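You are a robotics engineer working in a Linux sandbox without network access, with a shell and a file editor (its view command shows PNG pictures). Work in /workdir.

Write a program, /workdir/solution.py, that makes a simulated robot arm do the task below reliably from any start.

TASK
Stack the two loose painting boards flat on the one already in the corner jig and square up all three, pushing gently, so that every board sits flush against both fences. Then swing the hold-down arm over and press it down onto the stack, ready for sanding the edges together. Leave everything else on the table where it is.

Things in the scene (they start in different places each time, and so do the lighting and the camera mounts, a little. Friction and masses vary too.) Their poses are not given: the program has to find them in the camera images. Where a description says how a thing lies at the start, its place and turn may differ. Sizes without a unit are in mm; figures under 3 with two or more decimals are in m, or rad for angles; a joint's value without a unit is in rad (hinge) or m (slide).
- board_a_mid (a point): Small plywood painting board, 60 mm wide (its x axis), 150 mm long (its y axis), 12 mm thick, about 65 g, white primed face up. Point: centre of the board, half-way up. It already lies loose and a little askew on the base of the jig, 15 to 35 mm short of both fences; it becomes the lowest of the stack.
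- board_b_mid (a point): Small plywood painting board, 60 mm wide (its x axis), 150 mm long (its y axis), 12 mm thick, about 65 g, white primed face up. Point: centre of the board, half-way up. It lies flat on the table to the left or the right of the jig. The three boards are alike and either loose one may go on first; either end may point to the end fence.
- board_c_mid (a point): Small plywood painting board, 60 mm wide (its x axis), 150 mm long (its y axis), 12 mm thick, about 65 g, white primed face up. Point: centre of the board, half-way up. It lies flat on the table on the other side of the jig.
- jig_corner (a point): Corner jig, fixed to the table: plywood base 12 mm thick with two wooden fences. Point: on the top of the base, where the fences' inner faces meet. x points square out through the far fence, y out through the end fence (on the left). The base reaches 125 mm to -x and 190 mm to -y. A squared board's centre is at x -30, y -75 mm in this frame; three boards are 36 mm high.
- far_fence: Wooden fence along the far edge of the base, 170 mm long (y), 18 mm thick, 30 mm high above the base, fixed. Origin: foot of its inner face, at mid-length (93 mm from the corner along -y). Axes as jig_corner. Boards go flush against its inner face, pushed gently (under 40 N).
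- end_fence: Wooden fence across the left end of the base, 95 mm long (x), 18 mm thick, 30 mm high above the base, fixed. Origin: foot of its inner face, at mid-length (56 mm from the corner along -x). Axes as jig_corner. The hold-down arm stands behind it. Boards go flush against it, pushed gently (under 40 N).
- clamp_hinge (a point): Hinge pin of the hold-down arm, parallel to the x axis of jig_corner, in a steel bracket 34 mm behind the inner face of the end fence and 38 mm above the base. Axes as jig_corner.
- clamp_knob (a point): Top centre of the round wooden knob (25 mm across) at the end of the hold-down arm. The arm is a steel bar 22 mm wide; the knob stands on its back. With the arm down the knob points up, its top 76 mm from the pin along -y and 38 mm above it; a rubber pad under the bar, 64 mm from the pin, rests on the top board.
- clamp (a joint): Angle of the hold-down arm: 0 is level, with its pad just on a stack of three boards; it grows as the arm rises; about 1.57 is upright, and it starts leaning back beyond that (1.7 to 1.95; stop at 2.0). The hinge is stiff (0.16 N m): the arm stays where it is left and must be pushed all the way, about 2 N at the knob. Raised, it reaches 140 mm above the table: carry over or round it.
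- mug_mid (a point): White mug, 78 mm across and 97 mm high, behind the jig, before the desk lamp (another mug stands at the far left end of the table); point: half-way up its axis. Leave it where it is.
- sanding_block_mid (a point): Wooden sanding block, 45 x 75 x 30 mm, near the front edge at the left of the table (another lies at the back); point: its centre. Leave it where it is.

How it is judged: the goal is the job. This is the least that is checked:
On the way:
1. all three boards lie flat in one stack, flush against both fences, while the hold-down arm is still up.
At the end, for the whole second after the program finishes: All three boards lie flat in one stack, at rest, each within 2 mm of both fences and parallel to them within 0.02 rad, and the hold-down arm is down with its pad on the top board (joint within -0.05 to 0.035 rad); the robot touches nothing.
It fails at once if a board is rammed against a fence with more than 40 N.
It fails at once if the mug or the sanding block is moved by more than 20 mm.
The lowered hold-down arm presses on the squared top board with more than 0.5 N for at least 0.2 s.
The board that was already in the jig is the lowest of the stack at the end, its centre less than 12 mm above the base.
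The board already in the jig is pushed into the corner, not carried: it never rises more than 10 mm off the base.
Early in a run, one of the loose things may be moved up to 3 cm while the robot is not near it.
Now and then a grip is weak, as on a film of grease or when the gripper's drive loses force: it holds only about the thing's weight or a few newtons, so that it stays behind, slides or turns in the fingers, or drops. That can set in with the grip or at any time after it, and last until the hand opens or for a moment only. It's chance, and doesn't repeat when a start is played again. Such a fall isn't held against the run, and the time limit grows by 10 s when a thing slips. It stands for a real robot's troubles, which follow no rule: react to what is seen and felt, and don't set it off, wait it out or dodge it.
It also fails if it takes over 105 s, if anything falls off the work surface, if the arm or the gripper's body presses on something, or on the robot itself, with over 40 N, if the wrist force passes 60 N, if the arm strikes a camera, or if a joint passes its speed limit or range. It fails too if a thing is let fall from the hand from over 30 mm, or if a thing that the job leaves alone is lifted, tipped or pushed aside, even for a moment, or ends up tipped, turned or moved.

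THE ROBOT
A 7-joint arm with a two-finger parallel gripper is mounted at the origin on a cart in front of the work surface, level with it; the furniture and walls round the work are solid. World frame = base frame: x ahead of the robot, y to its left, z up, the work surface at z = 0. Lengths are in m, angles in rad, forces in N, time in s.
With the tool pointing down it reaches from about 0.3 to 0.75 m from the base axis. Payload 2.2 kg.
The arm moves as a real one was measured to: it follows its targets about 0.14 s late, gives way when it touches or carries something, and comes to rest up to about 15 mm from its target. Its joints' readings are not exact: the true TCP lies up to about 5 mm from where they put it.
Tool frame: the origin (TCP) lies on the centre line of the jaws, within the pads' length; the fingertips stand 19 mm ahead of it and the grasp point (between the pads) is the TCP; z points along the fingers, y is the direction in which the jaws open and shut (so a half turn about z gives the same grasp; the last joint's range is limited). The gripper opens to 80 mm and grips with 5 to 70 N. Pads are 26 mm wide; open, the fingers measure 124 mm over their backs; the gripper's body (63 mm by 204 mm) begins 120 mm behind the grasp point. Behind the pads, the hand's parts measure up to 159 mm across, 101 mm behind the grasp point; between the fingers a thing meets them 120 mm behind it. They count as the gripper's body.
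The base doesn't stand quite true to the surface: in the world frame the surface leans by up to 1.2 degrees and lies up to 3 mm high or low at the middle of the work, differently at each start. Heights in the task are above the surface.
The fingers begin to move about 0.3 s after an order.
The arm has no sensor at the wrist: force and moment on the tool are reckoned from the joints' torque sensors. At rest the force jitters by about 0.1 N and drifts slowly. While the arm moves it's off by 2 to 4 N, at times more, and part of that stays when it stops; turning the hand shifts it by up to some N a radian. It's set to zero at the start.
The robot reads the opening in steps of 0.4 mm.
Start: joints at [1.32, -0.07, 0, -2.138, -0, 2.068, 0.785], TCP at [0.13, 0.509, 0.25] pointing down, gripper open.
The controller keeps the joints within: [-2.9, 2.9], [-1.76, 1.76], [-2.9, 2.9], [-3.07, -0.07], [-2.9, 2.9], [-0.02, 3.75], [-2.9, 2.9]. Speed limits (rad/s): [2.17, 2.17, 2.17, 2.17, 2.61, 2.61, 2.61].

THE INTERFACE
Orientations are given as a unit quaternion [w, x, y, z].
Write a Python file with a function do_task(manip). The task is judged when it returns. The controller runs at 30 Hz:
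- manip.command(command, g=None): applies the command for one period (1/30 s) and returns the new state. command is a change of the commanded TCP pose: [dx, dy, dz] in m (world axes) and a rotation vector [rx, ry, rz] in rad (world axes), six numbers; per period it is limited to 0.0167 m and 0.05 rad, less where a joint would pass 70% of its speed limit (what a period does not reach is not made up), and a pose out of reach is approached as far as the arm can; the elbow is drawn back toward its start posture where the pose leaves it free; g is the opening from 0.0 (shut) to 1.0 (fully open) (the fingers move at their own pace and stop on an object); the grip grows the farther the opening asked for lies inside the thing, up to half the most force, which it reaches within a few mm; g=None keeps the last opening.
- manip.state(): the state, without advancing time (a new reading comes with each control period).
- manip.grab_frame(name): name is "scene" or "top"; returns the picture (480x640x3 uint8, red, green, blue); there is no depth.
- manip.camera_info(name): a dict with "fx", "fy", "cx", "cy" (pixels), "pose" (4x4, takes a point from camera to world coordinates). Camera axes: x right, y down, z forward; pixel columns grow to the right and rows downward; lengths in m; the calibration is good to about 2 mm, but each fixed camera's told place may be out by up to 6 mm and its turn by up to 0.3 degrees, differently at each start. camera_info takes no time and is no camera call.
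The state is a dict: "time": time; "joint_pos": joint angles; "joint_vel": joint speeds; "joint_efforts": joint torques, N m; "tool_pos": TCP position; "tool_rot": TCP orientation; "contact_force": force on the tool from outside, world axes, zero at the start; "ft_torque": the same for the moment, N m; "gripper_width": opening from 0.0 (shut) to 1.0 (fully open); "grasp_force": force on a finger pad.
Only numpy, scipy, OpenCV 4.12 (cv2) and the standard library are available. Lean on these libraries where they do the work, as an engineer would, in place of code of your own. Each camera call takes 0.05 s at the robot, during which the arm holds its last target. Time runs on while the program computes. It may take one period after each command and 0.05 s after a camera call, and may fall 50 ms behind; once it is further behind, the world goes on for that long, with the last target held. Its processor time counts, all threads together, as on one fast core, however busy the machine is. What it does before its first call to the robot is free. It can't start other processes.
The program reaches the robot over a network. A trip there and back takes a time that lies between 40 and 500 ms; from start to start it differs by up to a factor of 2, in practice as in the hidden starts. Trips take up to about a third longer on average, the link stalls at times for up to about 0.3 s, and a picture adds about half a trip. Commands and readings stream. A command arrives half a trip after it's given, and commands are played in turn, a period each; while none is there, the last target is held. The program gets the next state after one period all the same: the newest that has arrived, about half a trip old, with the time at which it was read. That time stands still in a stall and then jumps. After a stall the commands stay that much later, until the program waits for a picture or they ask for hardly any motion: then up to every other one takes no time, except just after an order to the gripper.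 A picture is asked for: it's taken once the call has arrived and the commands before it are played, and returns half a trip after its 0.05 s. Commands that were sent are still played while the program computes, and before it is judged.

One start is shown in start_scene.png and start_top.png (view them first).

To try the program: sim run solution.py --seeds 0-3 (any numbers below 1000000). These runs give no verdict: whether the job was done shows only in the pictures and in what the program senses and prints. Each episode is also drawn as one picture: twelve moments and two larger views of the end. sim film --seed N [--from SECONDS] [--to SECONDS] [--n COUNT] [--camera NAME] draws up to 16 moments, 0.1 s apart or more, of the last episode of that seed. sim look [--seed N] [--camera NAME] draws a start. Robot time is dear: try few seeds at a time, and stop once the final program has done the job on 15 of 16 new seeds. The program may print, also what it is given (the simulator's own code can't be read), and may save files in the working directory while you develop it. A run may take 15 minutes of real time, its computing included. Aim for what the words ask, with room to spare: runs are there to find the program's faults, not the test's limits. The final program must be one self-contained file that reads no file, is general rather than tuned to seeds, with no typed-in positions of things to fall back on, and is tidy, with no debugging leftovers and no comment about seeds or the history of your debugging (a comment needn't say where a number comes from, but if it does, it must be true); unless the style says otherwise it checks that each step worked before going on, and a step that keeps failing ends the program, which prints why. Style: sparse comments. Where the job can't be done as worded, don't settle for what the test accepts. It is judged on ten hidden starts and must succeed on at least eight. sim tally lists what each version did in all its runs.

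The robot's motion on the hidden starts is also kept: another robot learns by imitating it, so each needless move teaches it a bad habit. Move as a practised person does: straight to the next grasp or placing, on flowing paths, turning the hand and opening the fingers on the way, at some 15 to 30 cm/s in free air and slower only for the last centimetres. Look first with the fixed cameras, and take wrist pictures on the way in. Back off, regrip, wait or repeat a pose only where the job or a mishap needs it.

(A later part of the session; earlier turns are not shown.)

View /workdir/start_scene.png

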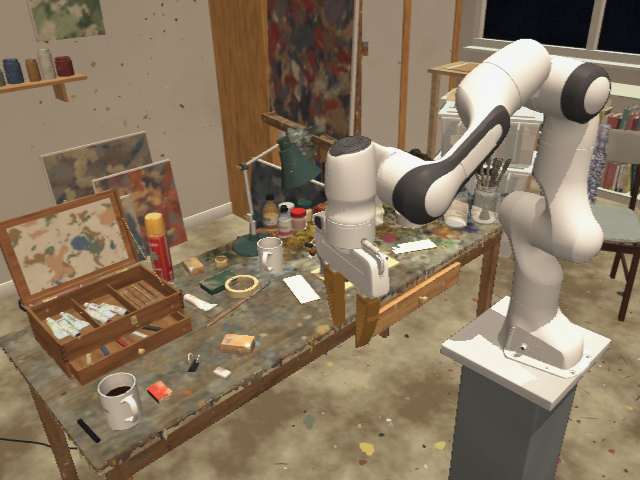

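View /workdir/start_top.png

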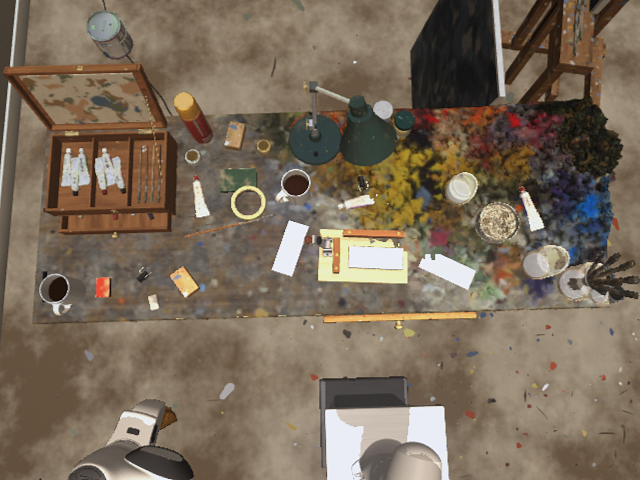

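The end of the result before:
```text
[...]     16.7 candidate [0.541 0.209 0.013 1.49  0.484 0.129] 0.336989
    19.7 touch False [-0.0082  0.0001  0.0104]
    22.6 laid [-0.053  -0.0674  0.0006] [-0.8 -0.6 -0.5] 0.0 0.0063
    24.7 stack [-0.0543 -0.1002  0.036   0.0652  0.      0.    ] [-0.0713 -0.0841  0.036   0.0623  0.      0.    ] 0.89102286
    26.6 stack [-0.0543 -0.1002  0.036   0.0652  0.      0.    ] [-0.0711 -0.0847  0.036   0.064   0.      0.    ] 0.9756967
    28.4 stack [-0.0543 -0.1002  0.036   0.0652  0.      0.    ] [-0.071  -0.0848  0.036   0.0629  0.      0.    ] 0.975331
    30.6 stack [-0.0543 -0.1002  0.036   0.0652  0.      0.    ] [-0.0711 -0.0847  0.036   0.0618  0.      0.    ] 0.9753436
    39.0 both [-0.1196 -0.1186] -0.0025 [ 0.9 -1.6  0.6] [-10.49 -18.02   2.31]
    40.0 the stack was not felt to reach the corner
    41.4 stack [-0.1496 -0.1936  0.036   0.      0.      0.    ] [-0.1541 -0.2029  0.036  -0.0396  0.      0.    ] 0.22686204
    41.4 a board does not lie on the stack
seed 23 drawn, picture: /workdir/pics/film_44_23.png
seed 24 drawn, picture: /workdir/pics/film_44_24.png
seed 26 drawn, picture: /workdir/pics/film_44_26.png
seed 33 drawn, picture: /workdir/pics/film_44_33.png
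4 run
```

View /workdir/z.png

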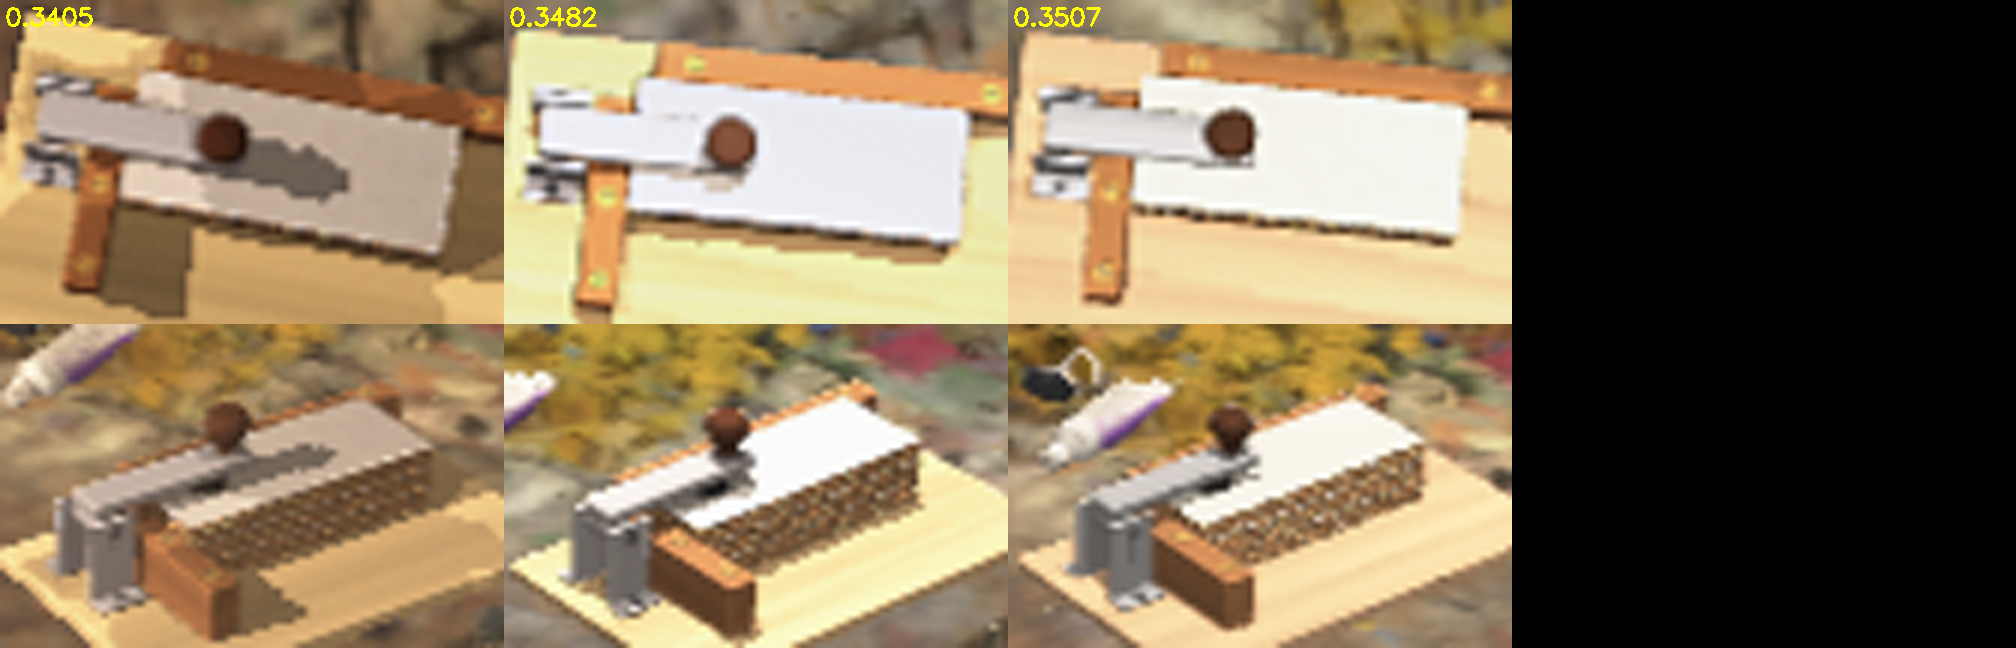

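```bash
cd /workdir; sim film --seed 33 --from 16 --to 27 --n 12
```

```bash
cd /workdir; sed -n '/^class Arm/,$p' solution.py
```

```text
picture: /workdir/pics/part_0_33.png
```

```text
class Arm:
    """Moves the point between the fingertips; yaw is the direction in which the jaws open.

    `trimmed` says along which of x, y, z and the three turns a lasting error is worked off.
    """

    FREE, SLIDING, PRESSING = np.ones(6), np.eye(6)[2], np.zeros(6)

    def __init__(self, manip, calibration):
        self.manip, self.calibration = manip, calibration
        self.state = manip.state()
        rotation = tool_rotation(self.state)
        self.sent = np.array(self.state["tool_pos"]), rotation
        jaw = rotation.apply([0, 1, 0])
        self.target = flat(*self.tip_world(), np.arctan2(jaw[1], jaw[0]))
        self.recent = deque([self.target], maxlen=15)
        self.trim, self.lead = np.zeros(6), np.zeros(6)
        self.opening = STROKE

    @property
    def pose(self):
        return np.r_[self.calibration.to_table(self.target[:3]), self.target[3:]]

    @property
    def width(self):
        return self.state["gripper_width"] * STROKE

    @property
    def force(self):
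        return np.array(self.state["contact_force"])

    def tip_world(self):
        return self.state["tool_pos"] + tool_rotation(self.state).apply([0, 0, TIP])

    def tip(self):
        return self.calibration.to_table(self.tip_world())

    def _rotation(self, pose):
        slope = self.calibration.plane[1:]
        lean = Rotation.from_rotvec([slope[1], -slope[0], 0])
        return lean * Rotation.from_matrix(turn(pose) @ [[0, 1, 0], [1, 0, 0], [0, 0, -1]])

    def _trailing(self, velocity):
        """How far friction and damping will hold the fingertips back at this velocity."""
        wrist = self.state["tool_pos"] - tool_rotation(self.state).apply([0, 0, WRIST_BACK])
        at_tip, at_wrist = jacobians(self.state["joint_pos"], [self.tip_world(), wrist])
        speeds = np.linalg.pinv(at_tip) @ velocity
        torques = JOINT_DAMPING * speeds + JOINT_FRICTION * np.tanh(speeds / 0.015)
        return at_tip @ np.linalg.solve(JOINT_SPRING + at_wrist.T @ WRIST_SPRING @ at_wrist, torques)

    def _step(self, target, trimmed):
        change = (target - self.target) * RATE
        self.target = target
        self.recent.append(target)
        wanted = self._rotation(target)
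        self.lead += 0.4 * (self._trailing(np.r_[change[:3], 0, 0, change[3]]) - self.lead)
        offset = self.trim + self.lead
        rotation = Rotation.from_rotvec(offset[3:]) * wanted
        position = target[:3] + offset[:3] - rotation.apply([0, 0, TIP])
        command = np.r_[position - self.sent[0], (rotation * self.sent[1].inv()).as_rotvec()]
        command /= max(1, np.linalg.norm(command[:3]) / 0.014, np.linalg.norm(command[3:]) / 0.048)
        self.sent = self.sent[0] + command[:3], Rotation.from_rotvec(command[3:]) * self.sent[1]
        before = self.state["time"]
        self.state = self.manip.command(command, self.opening / STROKE)
        if self.state["time"] > before:
            self._trim(wanted, trimmed)

    def _trim(self, wanted, trimmed):
        """Integrates the error that no recent target explains, the more the slower the motion."""
        error = np.r_[self.target[:3] - self.tip_world(), (wanted * tool_rotation(self.state).inv()).as_rotvec()]
        lag = self.target - np.array(self.recent)
        lag[:, 3:] = lag[:, 3:4] * (0, 0, 1)
        error -= np.clip(error, lag.min(axis=0), lag.max(axis=0))
        gain = 0.08 / (1 + np.sum((lag[0, :4] / (0.035, 0.035, 0.035, 0.2)) ** 2))
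        limit = np.repeat([0.015, 0.05], 3)
        self.trim = np.clip(self.trim + gain * trimmed * np.clip(error, -limit / 2, limit / 2), -limit, limit)

    def follow(self, path, until=None, trimmed=FREE, opening=None):
        """Returns whether `until` ended the motion. A new opening is ordered once under way."""
        for count, pose in enumerate(path):
            if opening is not None and count == min(12, len(path) - 1):
                self.opening = opening
            self._step(np.r_[self.calibration.to_world(pose[:3]), pose[3:]], trimmed)
            if until and until():
                return True
        return False

    def move(self, *legs, blend=BLEND, **options):
        return self.follow(trajectory(self.pose, legs, blend), **options)

    def hold(self, seconds, **options):
        return self.follow([self.pose] * round(seconds * RATE), **options)

    def feel(self, direction, threshold, armed=lambda: True, free=None):
        """A test for a force against the direction, measured from the readings before it is armed."""
        readings = deque([self.force if free is None else free], maxlen=8)

        def felt():
            if not armed():
                readings.append(self.force)
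                return False
            return (np.mean(readings, axis=0) - self.force) @ direction > threshold

        return felt

    def blocked(self, direction, free, near):
        """A test for having been stopped against the direction: lightly when near(), else firmly."""
        places = deque(maxlen=5)

        def stopped():
            places.append(self.tip_world() @ direction)
            force = (free - self.force) @ direction
            still = len(places) == places.maxlen and np.ptp(places) < 0.0012
            return force > 15 or force > 6.5 and still and near()

        return stopped

    def look(self, name):
        rgb = self.manip.grab_frame(name)
        self.state = self.manip.state()
        return Picture(self.calibration, name, rgb)


class Job:
    """Each step returns None, or a few words on what went wrong."""

    def __init__(self, manip):
        self.calibration = Calibration(manip)
        self.arm = Arm(manip, self.calibration)
        self.jig = None
        self.loose = []
        self.stack = []  # poses in the jig's frame, lowest first
        self.mislaid = False
        self.squared = False
        self.felt = np.zeros(3)  # where the corner was felt, in the jig's frame
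        self.swung = False

    def run(self):
        self.survey()
        troubles = Counter()
        while True:
            if self.mislaid:
                step = self.find_mislaid
            elif self.loose:
                step = self.transfer
            else:
                step = self.lower_clamp if self.squared else self.square_up
            trouble = step()
            if trouble:
                print(trouble)
                troubles[trouble] += 1
                if troubles[trouble] >= TRIES:
                    raise Failure(f"{trouble}, {TRIES} times")
            elif step == self.lower_clamp:
                return

    def from_jig(self, pose):
        return np.r_[place(self.jig, pose[:3]), pose[3] + self.jig[3], pose[4:]]

    def in_jig(self, pose):
        return flat(*local(self.jig, pose[:3]), wrap(pose[3] - self.jig[3], np.pi))

    def survey(self):
        top, scene = self.arm.look("top"), self.arm.look("scene")
        guess = top.search("orange", FENCE_EDGES, BASE, REACH, np.arange(-0.48, 0.5, 0.06))[0]
        self.jig, score = refine([top], "orange", FENCE_EDGES, guess)
        if score < 0.55:
            raise Failure("the jig was not found")
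        first, score = top.find_board(self.from_jig(flat(*(SQUARED - 0.025), THICK, 0)))
        if score < 0.5:
            raise Failure("the board in the jig was not found")
        self.stack = [self.in_jig(first)]
        found = [refine([top], "white", BOARD_EDGES, guess)
                 for guess in top.search("white", BOARD_EDGES, THICK, REACH, ALL_YAWS, 4)]
        for side in (1, -1):
            beside = [(pose, score) for pose, score in found if side * (pose[1] - first[1]) > 0.1]
            board, score = max(beside, key=lambda item: item[1], default=(None, 0))
            print("found", board.round(3), score, [round(float(s), 2) for _, s in beside])
            if score < 0.5:
                raise Failure("a loose board was not found")
            self.loose.append(board)
            self.pair_up(scene, board, within=0.04)
        self.recalibrate(scene, spread=1.5)

    def pair_up(self, scene, board, within):
        """Ties the cameras together by a board found from the top, if the scene camera sees it there."""
        seen, score = scene.find_board(board, 0.028, 0.0)
        if score > 0.65 and np.linalg.norm((seen - board)[:2]) < within:
            project = self.calibration.project
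            self.calibration.pairs.append((project("top", board[:3]), project("scene", seen[:3]), board[2]))

    def recalibrate(self, scene=None, spread=0.5):
        """Takes in the fingertips, if a picture shows them, and moves the known poses along."""
        calibration, poses = self.calibration, [self.jig] + self.loose
        sighting = scene and scene.fingertips(self.arm.state)
        if sighting:
            calibration.hands.append((*sighting, spread))
        pixels = [calibration.project("top", pose[:3]) for pose in poses]
        calibration.update()
        for pose, pixel in zip(poses, pixels):
            pose[:2] = calibration.back_project("top", pixel, pose[2])[:2]

    def confirm_stack(self, scene):
        """Checks that the board laid last lies where it was put."""
        board, score = scene.find_board(self.from_jig(self.stack[-1]), 0.012, 0.12)
        print("stack", self.stack[-1].round(4), self.in_jig(board).round(4), score)
        if score < 0.5:
            self.stack.pop()
            self.mislaid = True
            return None
        return self.in_jig(board)

    def route(self, goal, held=None, lift=0.02, approach=0.02):
        """Legs of the shortest of a family of arches that clears the jig, ending above the goal."""
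        arm, obstacles = self.arm, place(self.jig, JIG_POINTS)
        start = arm.pose
        first, last = raised(start, lift), raised(goal, approach)
        opening = STROKE if held is None else WIDTH
        ends = clearance(obstacles, np.array([start, goal]), opening, held)
        lowest = 0.072 if np.linalg.norm((goal - start)[:2]) > 0.08 else 0.0
        arches = []
        for height in (lowest, 0.11, 0.145, 0.17):
            for leave in (0.4, 0.2, 0.0, -0.1):
                for arrive in (0.75, 0.9, 1.0):
                    arch = [first + share * (last - first) for share in (leave, arrive)]
                    arch[0][3:] = first[3:] + max(leave, 0) * (last - first)[3:]
                    arches.append([first] + [raised(pose, max(height - pose[2], 0)) for pose in arch] + [last])
        arches.sort(key=lambda arch: np.linalg.norm(np.diff(arch, axis=0)[:, :3], axis=1).sum())
        best = -np.inf, None
        for arch in arches:
            legs = list(zip(arch, (BRISK, FAST, FAST, FAST)))
            path = trajectory(start, legs + [(goal, BRISK)])[::3]
            away = np.linalg.norm(path[:, None, :3] - [start[:3], goal[:3]], axis=2)
            needed = np.minimum(0.016, (0.7 * ends + 0.15 * away).min(axis=1))
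            spare = (clearance(obstacles, path, opening, held) - needed).min()
            if spare > best[0]:
                best = spare, legs
            if spare >= 0:
                break
        return best[1]

    def plan_grasp(self, board, near_yaw):
        """The fingertip pose across a board, as near its middle as the jig allows, and that offset."""
        yaw = near_yaw + wrap(board[3] - near_yaw, np.pi)
        if yaw > np.arctan2(board[1], board[0]) + 1.8:  # the last joint's range
            yaw -= np.pi
        frame = np.r_[board[:3], yaw, board[4:] * np.cos(yaw - board[3])]
        offsets = np.arange(-11, 12) * 0.005
        poses = np.array([np.r_[place(frame, (0, offset, -THICK)), frame[3:]] for offset in offsets])
        gaps = clearance(place(self.jig, JIG_POINTS), poses, STROKE)
        choice = np.argmax(np.minimum(gaps, 0.012) - 0.06 * np.abs(offsets))
        return poses[choice], offsets[choice]

    def transfer(self):
        """Takes the next loose board to the stack."""
        arm = self.arm
        on_table = self.loose[0][2] == THICK
        grasp, _ = self.plan_grasp(self.loose[0], self.jig[3])
        hover = backed(grasp, HOVER)
        arm.move(*self.route(hover, lift=0.03 if arm.pose[2] < HOVER else 0.0, approach=0.012),
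                 (hover, STEADY), opening=STROKE)
        scene = arm.look("scene")
        if len(self.calibration.pairs) < 2 and not self.calibration.touches:
            self.pair_up(scene, self.loose[0], within=0.012)
        self.recalibrate(scene)
        if on_table:
            board, score = scene.find_board(self.loose[0], 0.045)
            print("hover", (board - self.loose[0]).round(4), score)
            if score > 0.6 or score > max(0.35, refine([scene], "white", BOARD_EDGES, self.loose[0])[1] + 0.15):
                self.loose[0] = board
        if len(self.stack) > 1 and len(self.loose) + len(self.stack) == 3 and on_table:
            if self.confirm_stack(scene) is None:
                return "a board does not lie on the stack"
        grasp, offset = self.plan_grasp(self.loose[0], hover[3])
        sink = self.grip(grasp, on_table)
        if sink is None:
            arm.opening = STROKE
            arm.hold(1.0, until=lambda: arm.width > WIDTH, trimmed=arm.PRESSING)
            self.lose_board()
            return "the board was not gripped"
        return self.lay_down(offset, sink)

    def grip(self, grasp, on_table):
        """Feels for the table, then closes. Returns how far the board reaches below the fingertips."""
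        arm = self.arm
        level = backed(grasp, 0.003)
        bottom = backed(grasp, -0.025) if on_table else level
        landed = arm.feel((0, 0, -1), 3.5, armed=lambda: arm.tip()[2] < grasp[2] + 0.024)
        touched = arm.move((backed(grasp, 0.032), BRISK), (backed(grasp, 0.008), STEADY), (bottom, SLOW), until=landed)
        floor = arm.tip_world()
        print("touch", touched, (arm.tip() - grasp[:3]).round(4))
        if touched:
            level[2] = arm.tip()[2] + 0.002
        arm.opening = 0.0
        arm.move((level, BRISK), blend=0.04, trimmed=arm.PRESSING)
        if len(self.stack) == 1 and on_table:
            board, score = arm.look("top").find_board(self.from_jig(self.stack[0]))
            print("first", self.stack[0].round(4), self.in_jig(board).round(4), score)
            if score > 0.6:
                self.stack[0] = self.in_jig(board)
        arm.hold(1.2, until=lambda: arm.width < WIDTH - 0.001, trimmed=arm.PRESSING)
        arm.hold(0.1, trimmed=arm.PRESSING)
        print("grip", round(arm.width, 4), arm.state["grasp_force"], (arm.tip_world() - floor).round(4))
        if not EMPTY < arm.width < WIDTH + 0.004:
            return None
        if not (touched and on_table):
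            return max(arm.tip()[2] - grasp[2], 0.0)
        self.calibration.touches.append(floor)
        self.recalibrate()
        return max(arm.tip()[2], 0.0)

    def lay_down(self, offset, sink):
        """Lays the held board on the stack, leaving room for a finger at the far fence."""
        arm = self.arm
        spot = raised(self.stack[-1], THICK)
        spot[0] = min(spot[0], SQUARED[0] - 0.023 + offset * np.sin(spot[3]))
        spot[1] = min(spot[1], SQUARED[1] - 0.014)
        board, origin = self.from_jig(spot), arm.tip()
        goal = np.r_[place(board, (0, offset, sink - THICK)), board[3:]]
        legs = self.route(goal, held=offset) + [(raised(goal, 0.008), STEADY), (raised(goal, -0.003), SLOW)]
        if arm.move(*legs, until=lambda: arm.width < EMPTY):
            arm.opening = STROKE
            if np.linalg.norm((arm.tip() - origin)[:2]) > 0.04 or self.loose[0][2] != THICK:
                self.lose_board()
            return "the board slipped out of the fingers"
        print("down", (arm.tip() - goal[:3]).round(4), round(arm.width, 4), arm.state["grasp_force"])
        arm.opening = WIDTH + 0.011
        self.stack.append(spot)
        self.loose.pop(0)
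        arm.hold(0.1, trimmed=arm.PRESSING)
        if self.loose:
            board, score = arm.look("scene").find_board(self.loose[0], 0.045)
            print("next", (board - self.loose[0]).round(4), score)
            if score > 0.65:
                self.loose[0] = board
        arm.hold(1.5, until=lambda: arm.width > WIDTH + 0.001, trimmed=arm.PRESSING)
        print("laid", (arm.tip() - goal[:3]).round(4), arm.force.round(1), offset, round(sink, 4))

    def lose_board(self):
        self.loose.pop(0)
        self.mislaid = True

    def find_mislaid(self):
        """Draws the hand out of view and finds a board that has gone astray, however it is tilted."""
        arm = self.arm
        heading = np.arctan2(arm.pose[1], arm.pose[0])
        lookout = flat(0.33 * np.cos(heading), 0.33 * np.sin(heading), 0.22, heading - 1.2)
        arm.move(*self.route(lookout, lift=0.03, approach=0.0), opening=STROKE)
        top, scene = arm.look("top"), arm.look("scene")
        known = [self.from_jig(pose) for pose in self.stack] + self.loose
        board, best = None, 0.5
        for guess in top.search("white", BOARD_EDGES, 2 * THICK, REACH + np.array([-1, 1, -1, 1]) * 0.04, ALL_YAWS, 4):
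            pose, score = locate(top, scene, guess)
            print("candidate", pose.round(3), score)
            if score > best and all(np.linalg.norm(pose[:3] - other[:3]) > 0.008 or other is not known[len(self.stack) - 1]
                                    for other in known) \
                    and all(np.linalg.norm(pose[:2] - other[:2]) > 0.04 for other in self.loose):
                board, best = pose, score
        if board is None:
            return "a board cannot be found"
        self.mislaid = False
        level = np.abs(board[4:]).max() < 0.08
        spot, above = self.in_jig(board), raised(self.stack[-1], THICK)
        if level and np.all(np.abs(spot - above)[:4] < (0.018, 0.025, 0.006, 0.25)):
            self.stack.append(flat(*spot[:2], above[2], spot[3]))
        elif level and board[2] < THICK + 0.005:
            self.loose.insert(0, flat(*board[:2], THICK, board[3]))
        else:
            self.loose.insert(0, board)

    def square_up(self):
        """Pushes the stack's side to the far fence with both open fingers, then swings one
        finger round its free end and slides it to the end fence, guided by the other."""
        arm = self.arm
        swung = np.arcsin(WIDTH / 2 / STROKE)
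        home = np.array([-WIDTH, STROKE * np.cos(swung) - LENGTH])

        def guide_offset(swing):
            return place(flat(0, 0, 0, swing), (PAD / 2, STROKE / 2, 0))[:2]

        def at(x, y, swing=0.0, height=0.005):
            """The guiding finger's front edge this far from home. The tips lead, as the wrist gives way."""
            return self.from_jig(np.r_[home + (x, y) - guide_offset(swing), height, swing - np.pi / 2, 0.0, 0.027])

        def reached(swing):
            return local(self.jig, arm.tip())[:2] + guide_offset(swing) - home

        def extent(boards):
            gaps = np.array([pose[:2] - SQUARED for pose in boards])
            side = min(gap - 0.055 * abs(pose[3]) for gap, pose in zip(gaps[:, 0], boards))
            return side - 0.011, gaps[:, 1].mean() + STROKE / 2, gaps[:, 1].min() - 0.013

        side, middle, end = extent(self.stack)
        hover = at(side, middle, height=3 * THICK + 0.018)
        arm.move(*self.route(hover, lift=max(hover[2] - arm.pose[2], 0.0), approach=0.0), opening=STROKE)
        scene = arm.look("scene")
        self.recalibrate(scene)
        seen = self.confirm_stack(scene)
        if seen is None:
            return "a board does not lie on the stack"
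        side, middle, end = extent(self.stack + [seen])
        if arm.move((at(side, middle, height=0.018), BRISK), (at(side, middle), STEADY), until=arm.feel((0, 0, -1), 6)):
            self.stack[0][:2] -= 0.012
            return "a finger came down on the stack"

        x_axis, y_axis, _ = turn(self.jig).T
        free = arm.force
        tell = lambda n, w: print(n, reached(w).round(4), round(arm.tip()[2] - BASE, 4), ((free - arm.force) @ turn(self.jig)).round(1),
                               np.degrees((tool_rotation(arm.state) * arm._rotation(flat(*arm.target[:4])).inv()).as_rotvec() @ turn(self.jig)).round(2))
        tell("start", 0)
        arm.move((at(0.0, middle), STEADY), (at(0.045, middle), SLOW),
                 blend=0.05, trimmed=arm.PRESSING, until=arm.blocked(x_axis, free, lambda: reached(0.0)[0] > -0.007))
        tell("x", 0)
        x = reached(0.0)[0]
        arm.move((at(x - 0.009, middle), BRISK), (at(x - 0.009, end - 0.005), BRISK), (at(x - 0.004, end, swung), BRISK),
                 (at(x - 0.002, end + 0.015, swung), STEADY), (at(x - 0.001, 0.0, swung), STEADY), (at(x - 0.001, 0.045, swung), SLOW),
                 blend=0.06, trimmed=arm.SLIDING, until=arm.blocked(y_axis, free, lambda: reached(swung)[1] > -0.008))
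        tell("y", swung)
        y = reached(swung)[1]
        arm.move((at(x + 0.015, y + 0.006, swung), 1.5 * SLOW), blend=0.05, trimmed=arm.PRESSING)
        arm.hold(0.2, trimmed=arm.PRESSING)
        tell("both", swung)
        corner, pressure = reached(swung), (free - arm.force) @ x_axis
        arm.move((at(*(corner - 0.013), swung), BRISK), blend=0.04, trimmed=arm.PRESSING)
        self.stack = [flat(*(SQUARED + np.minimum(corner, 0)), THICK * level, 0) for level in (1, 2, 3)]
        if np.abs(corner).max() > 0.011 or pressure < 2:
            return "the stack was not felt to reach the corner"
        self.felt[:2] = corner
        self.squared = True

    def lower_clamp(self):
        """Rolls the knob over with the nearly shut fingers, then presses it down."""
        arm = self.arm

        def at(angle):
            # The fingers' leading corner follows the knob's top: below it at first, beyond it at last.
            lower = np.interp(angle, (0.9, 1.57, 2.1), (0, 0.008, 0.004))
            beyond = np.interp(angle, (0, 0.6), (0.011, 0))
            corner = on_clamp(angle, KNOB_ALONG, KNOB_OUT) + 0.7 * self.felt
            return self.from_jig(flat(*(corner + (0, PAD / 2 - beyond, -lower)), 0))

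        start = at(2.0) + np.r_[0.014 * turn(self.jig)[:, 1], 0, 0, 0]
        arm.move(*self.route(start, lift=0.04), (start, BRISK), opening=0.012)
        if not self.swung:
            board, score = arm.look("top").find_board(self.from_jig(flat(*SQUARED, 3 * THICK, 0)), 0.02, 0.12)
            spot = self.in_jig(board)
            print("check", score, (spot[:2] - SQUARED).round(4), spot[3])
            if score > 0.7 and np.any(np.abs(spot - flat(*SQUARED, spot[2], 0))[:4] > (0.002, 0.002, 1, 0.015)):
                self.stack[-1], self.squared = spot, False
                return "the stack is not seen flush with the fences"
        self.swung = True
        down = at(0)
        legs = [(at(angle), 0.1) for angle in np.linspace(1.9, 0.1, 13)] + [(raised(down, -0.03), SLOW)]
        pressed = arm.move(*legs, trimmed=arm.PRESSING, until=arm.feel((0, 0, -1), 7))
        arm.hold(0.3, trimmed=arm.PRESSING)
        short = arm.tip()[2] - down[2]
        print("clamp", pressed, (local(self.jig, arm.tip()) - local(self.jig, down[:3])).round(4), arm.force)
        arm.move((raised(down, 0.06), BRISK), trimmed=arm.PRESSING)
        if not pressed or abs(short) > 0.007:
            return "the hold-down arm was not felt to rest on the stack"


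def do_task(manip):
    try:
        Job(manip).run()
    except Failure as failure:
        print("Stopped:", failure)
```

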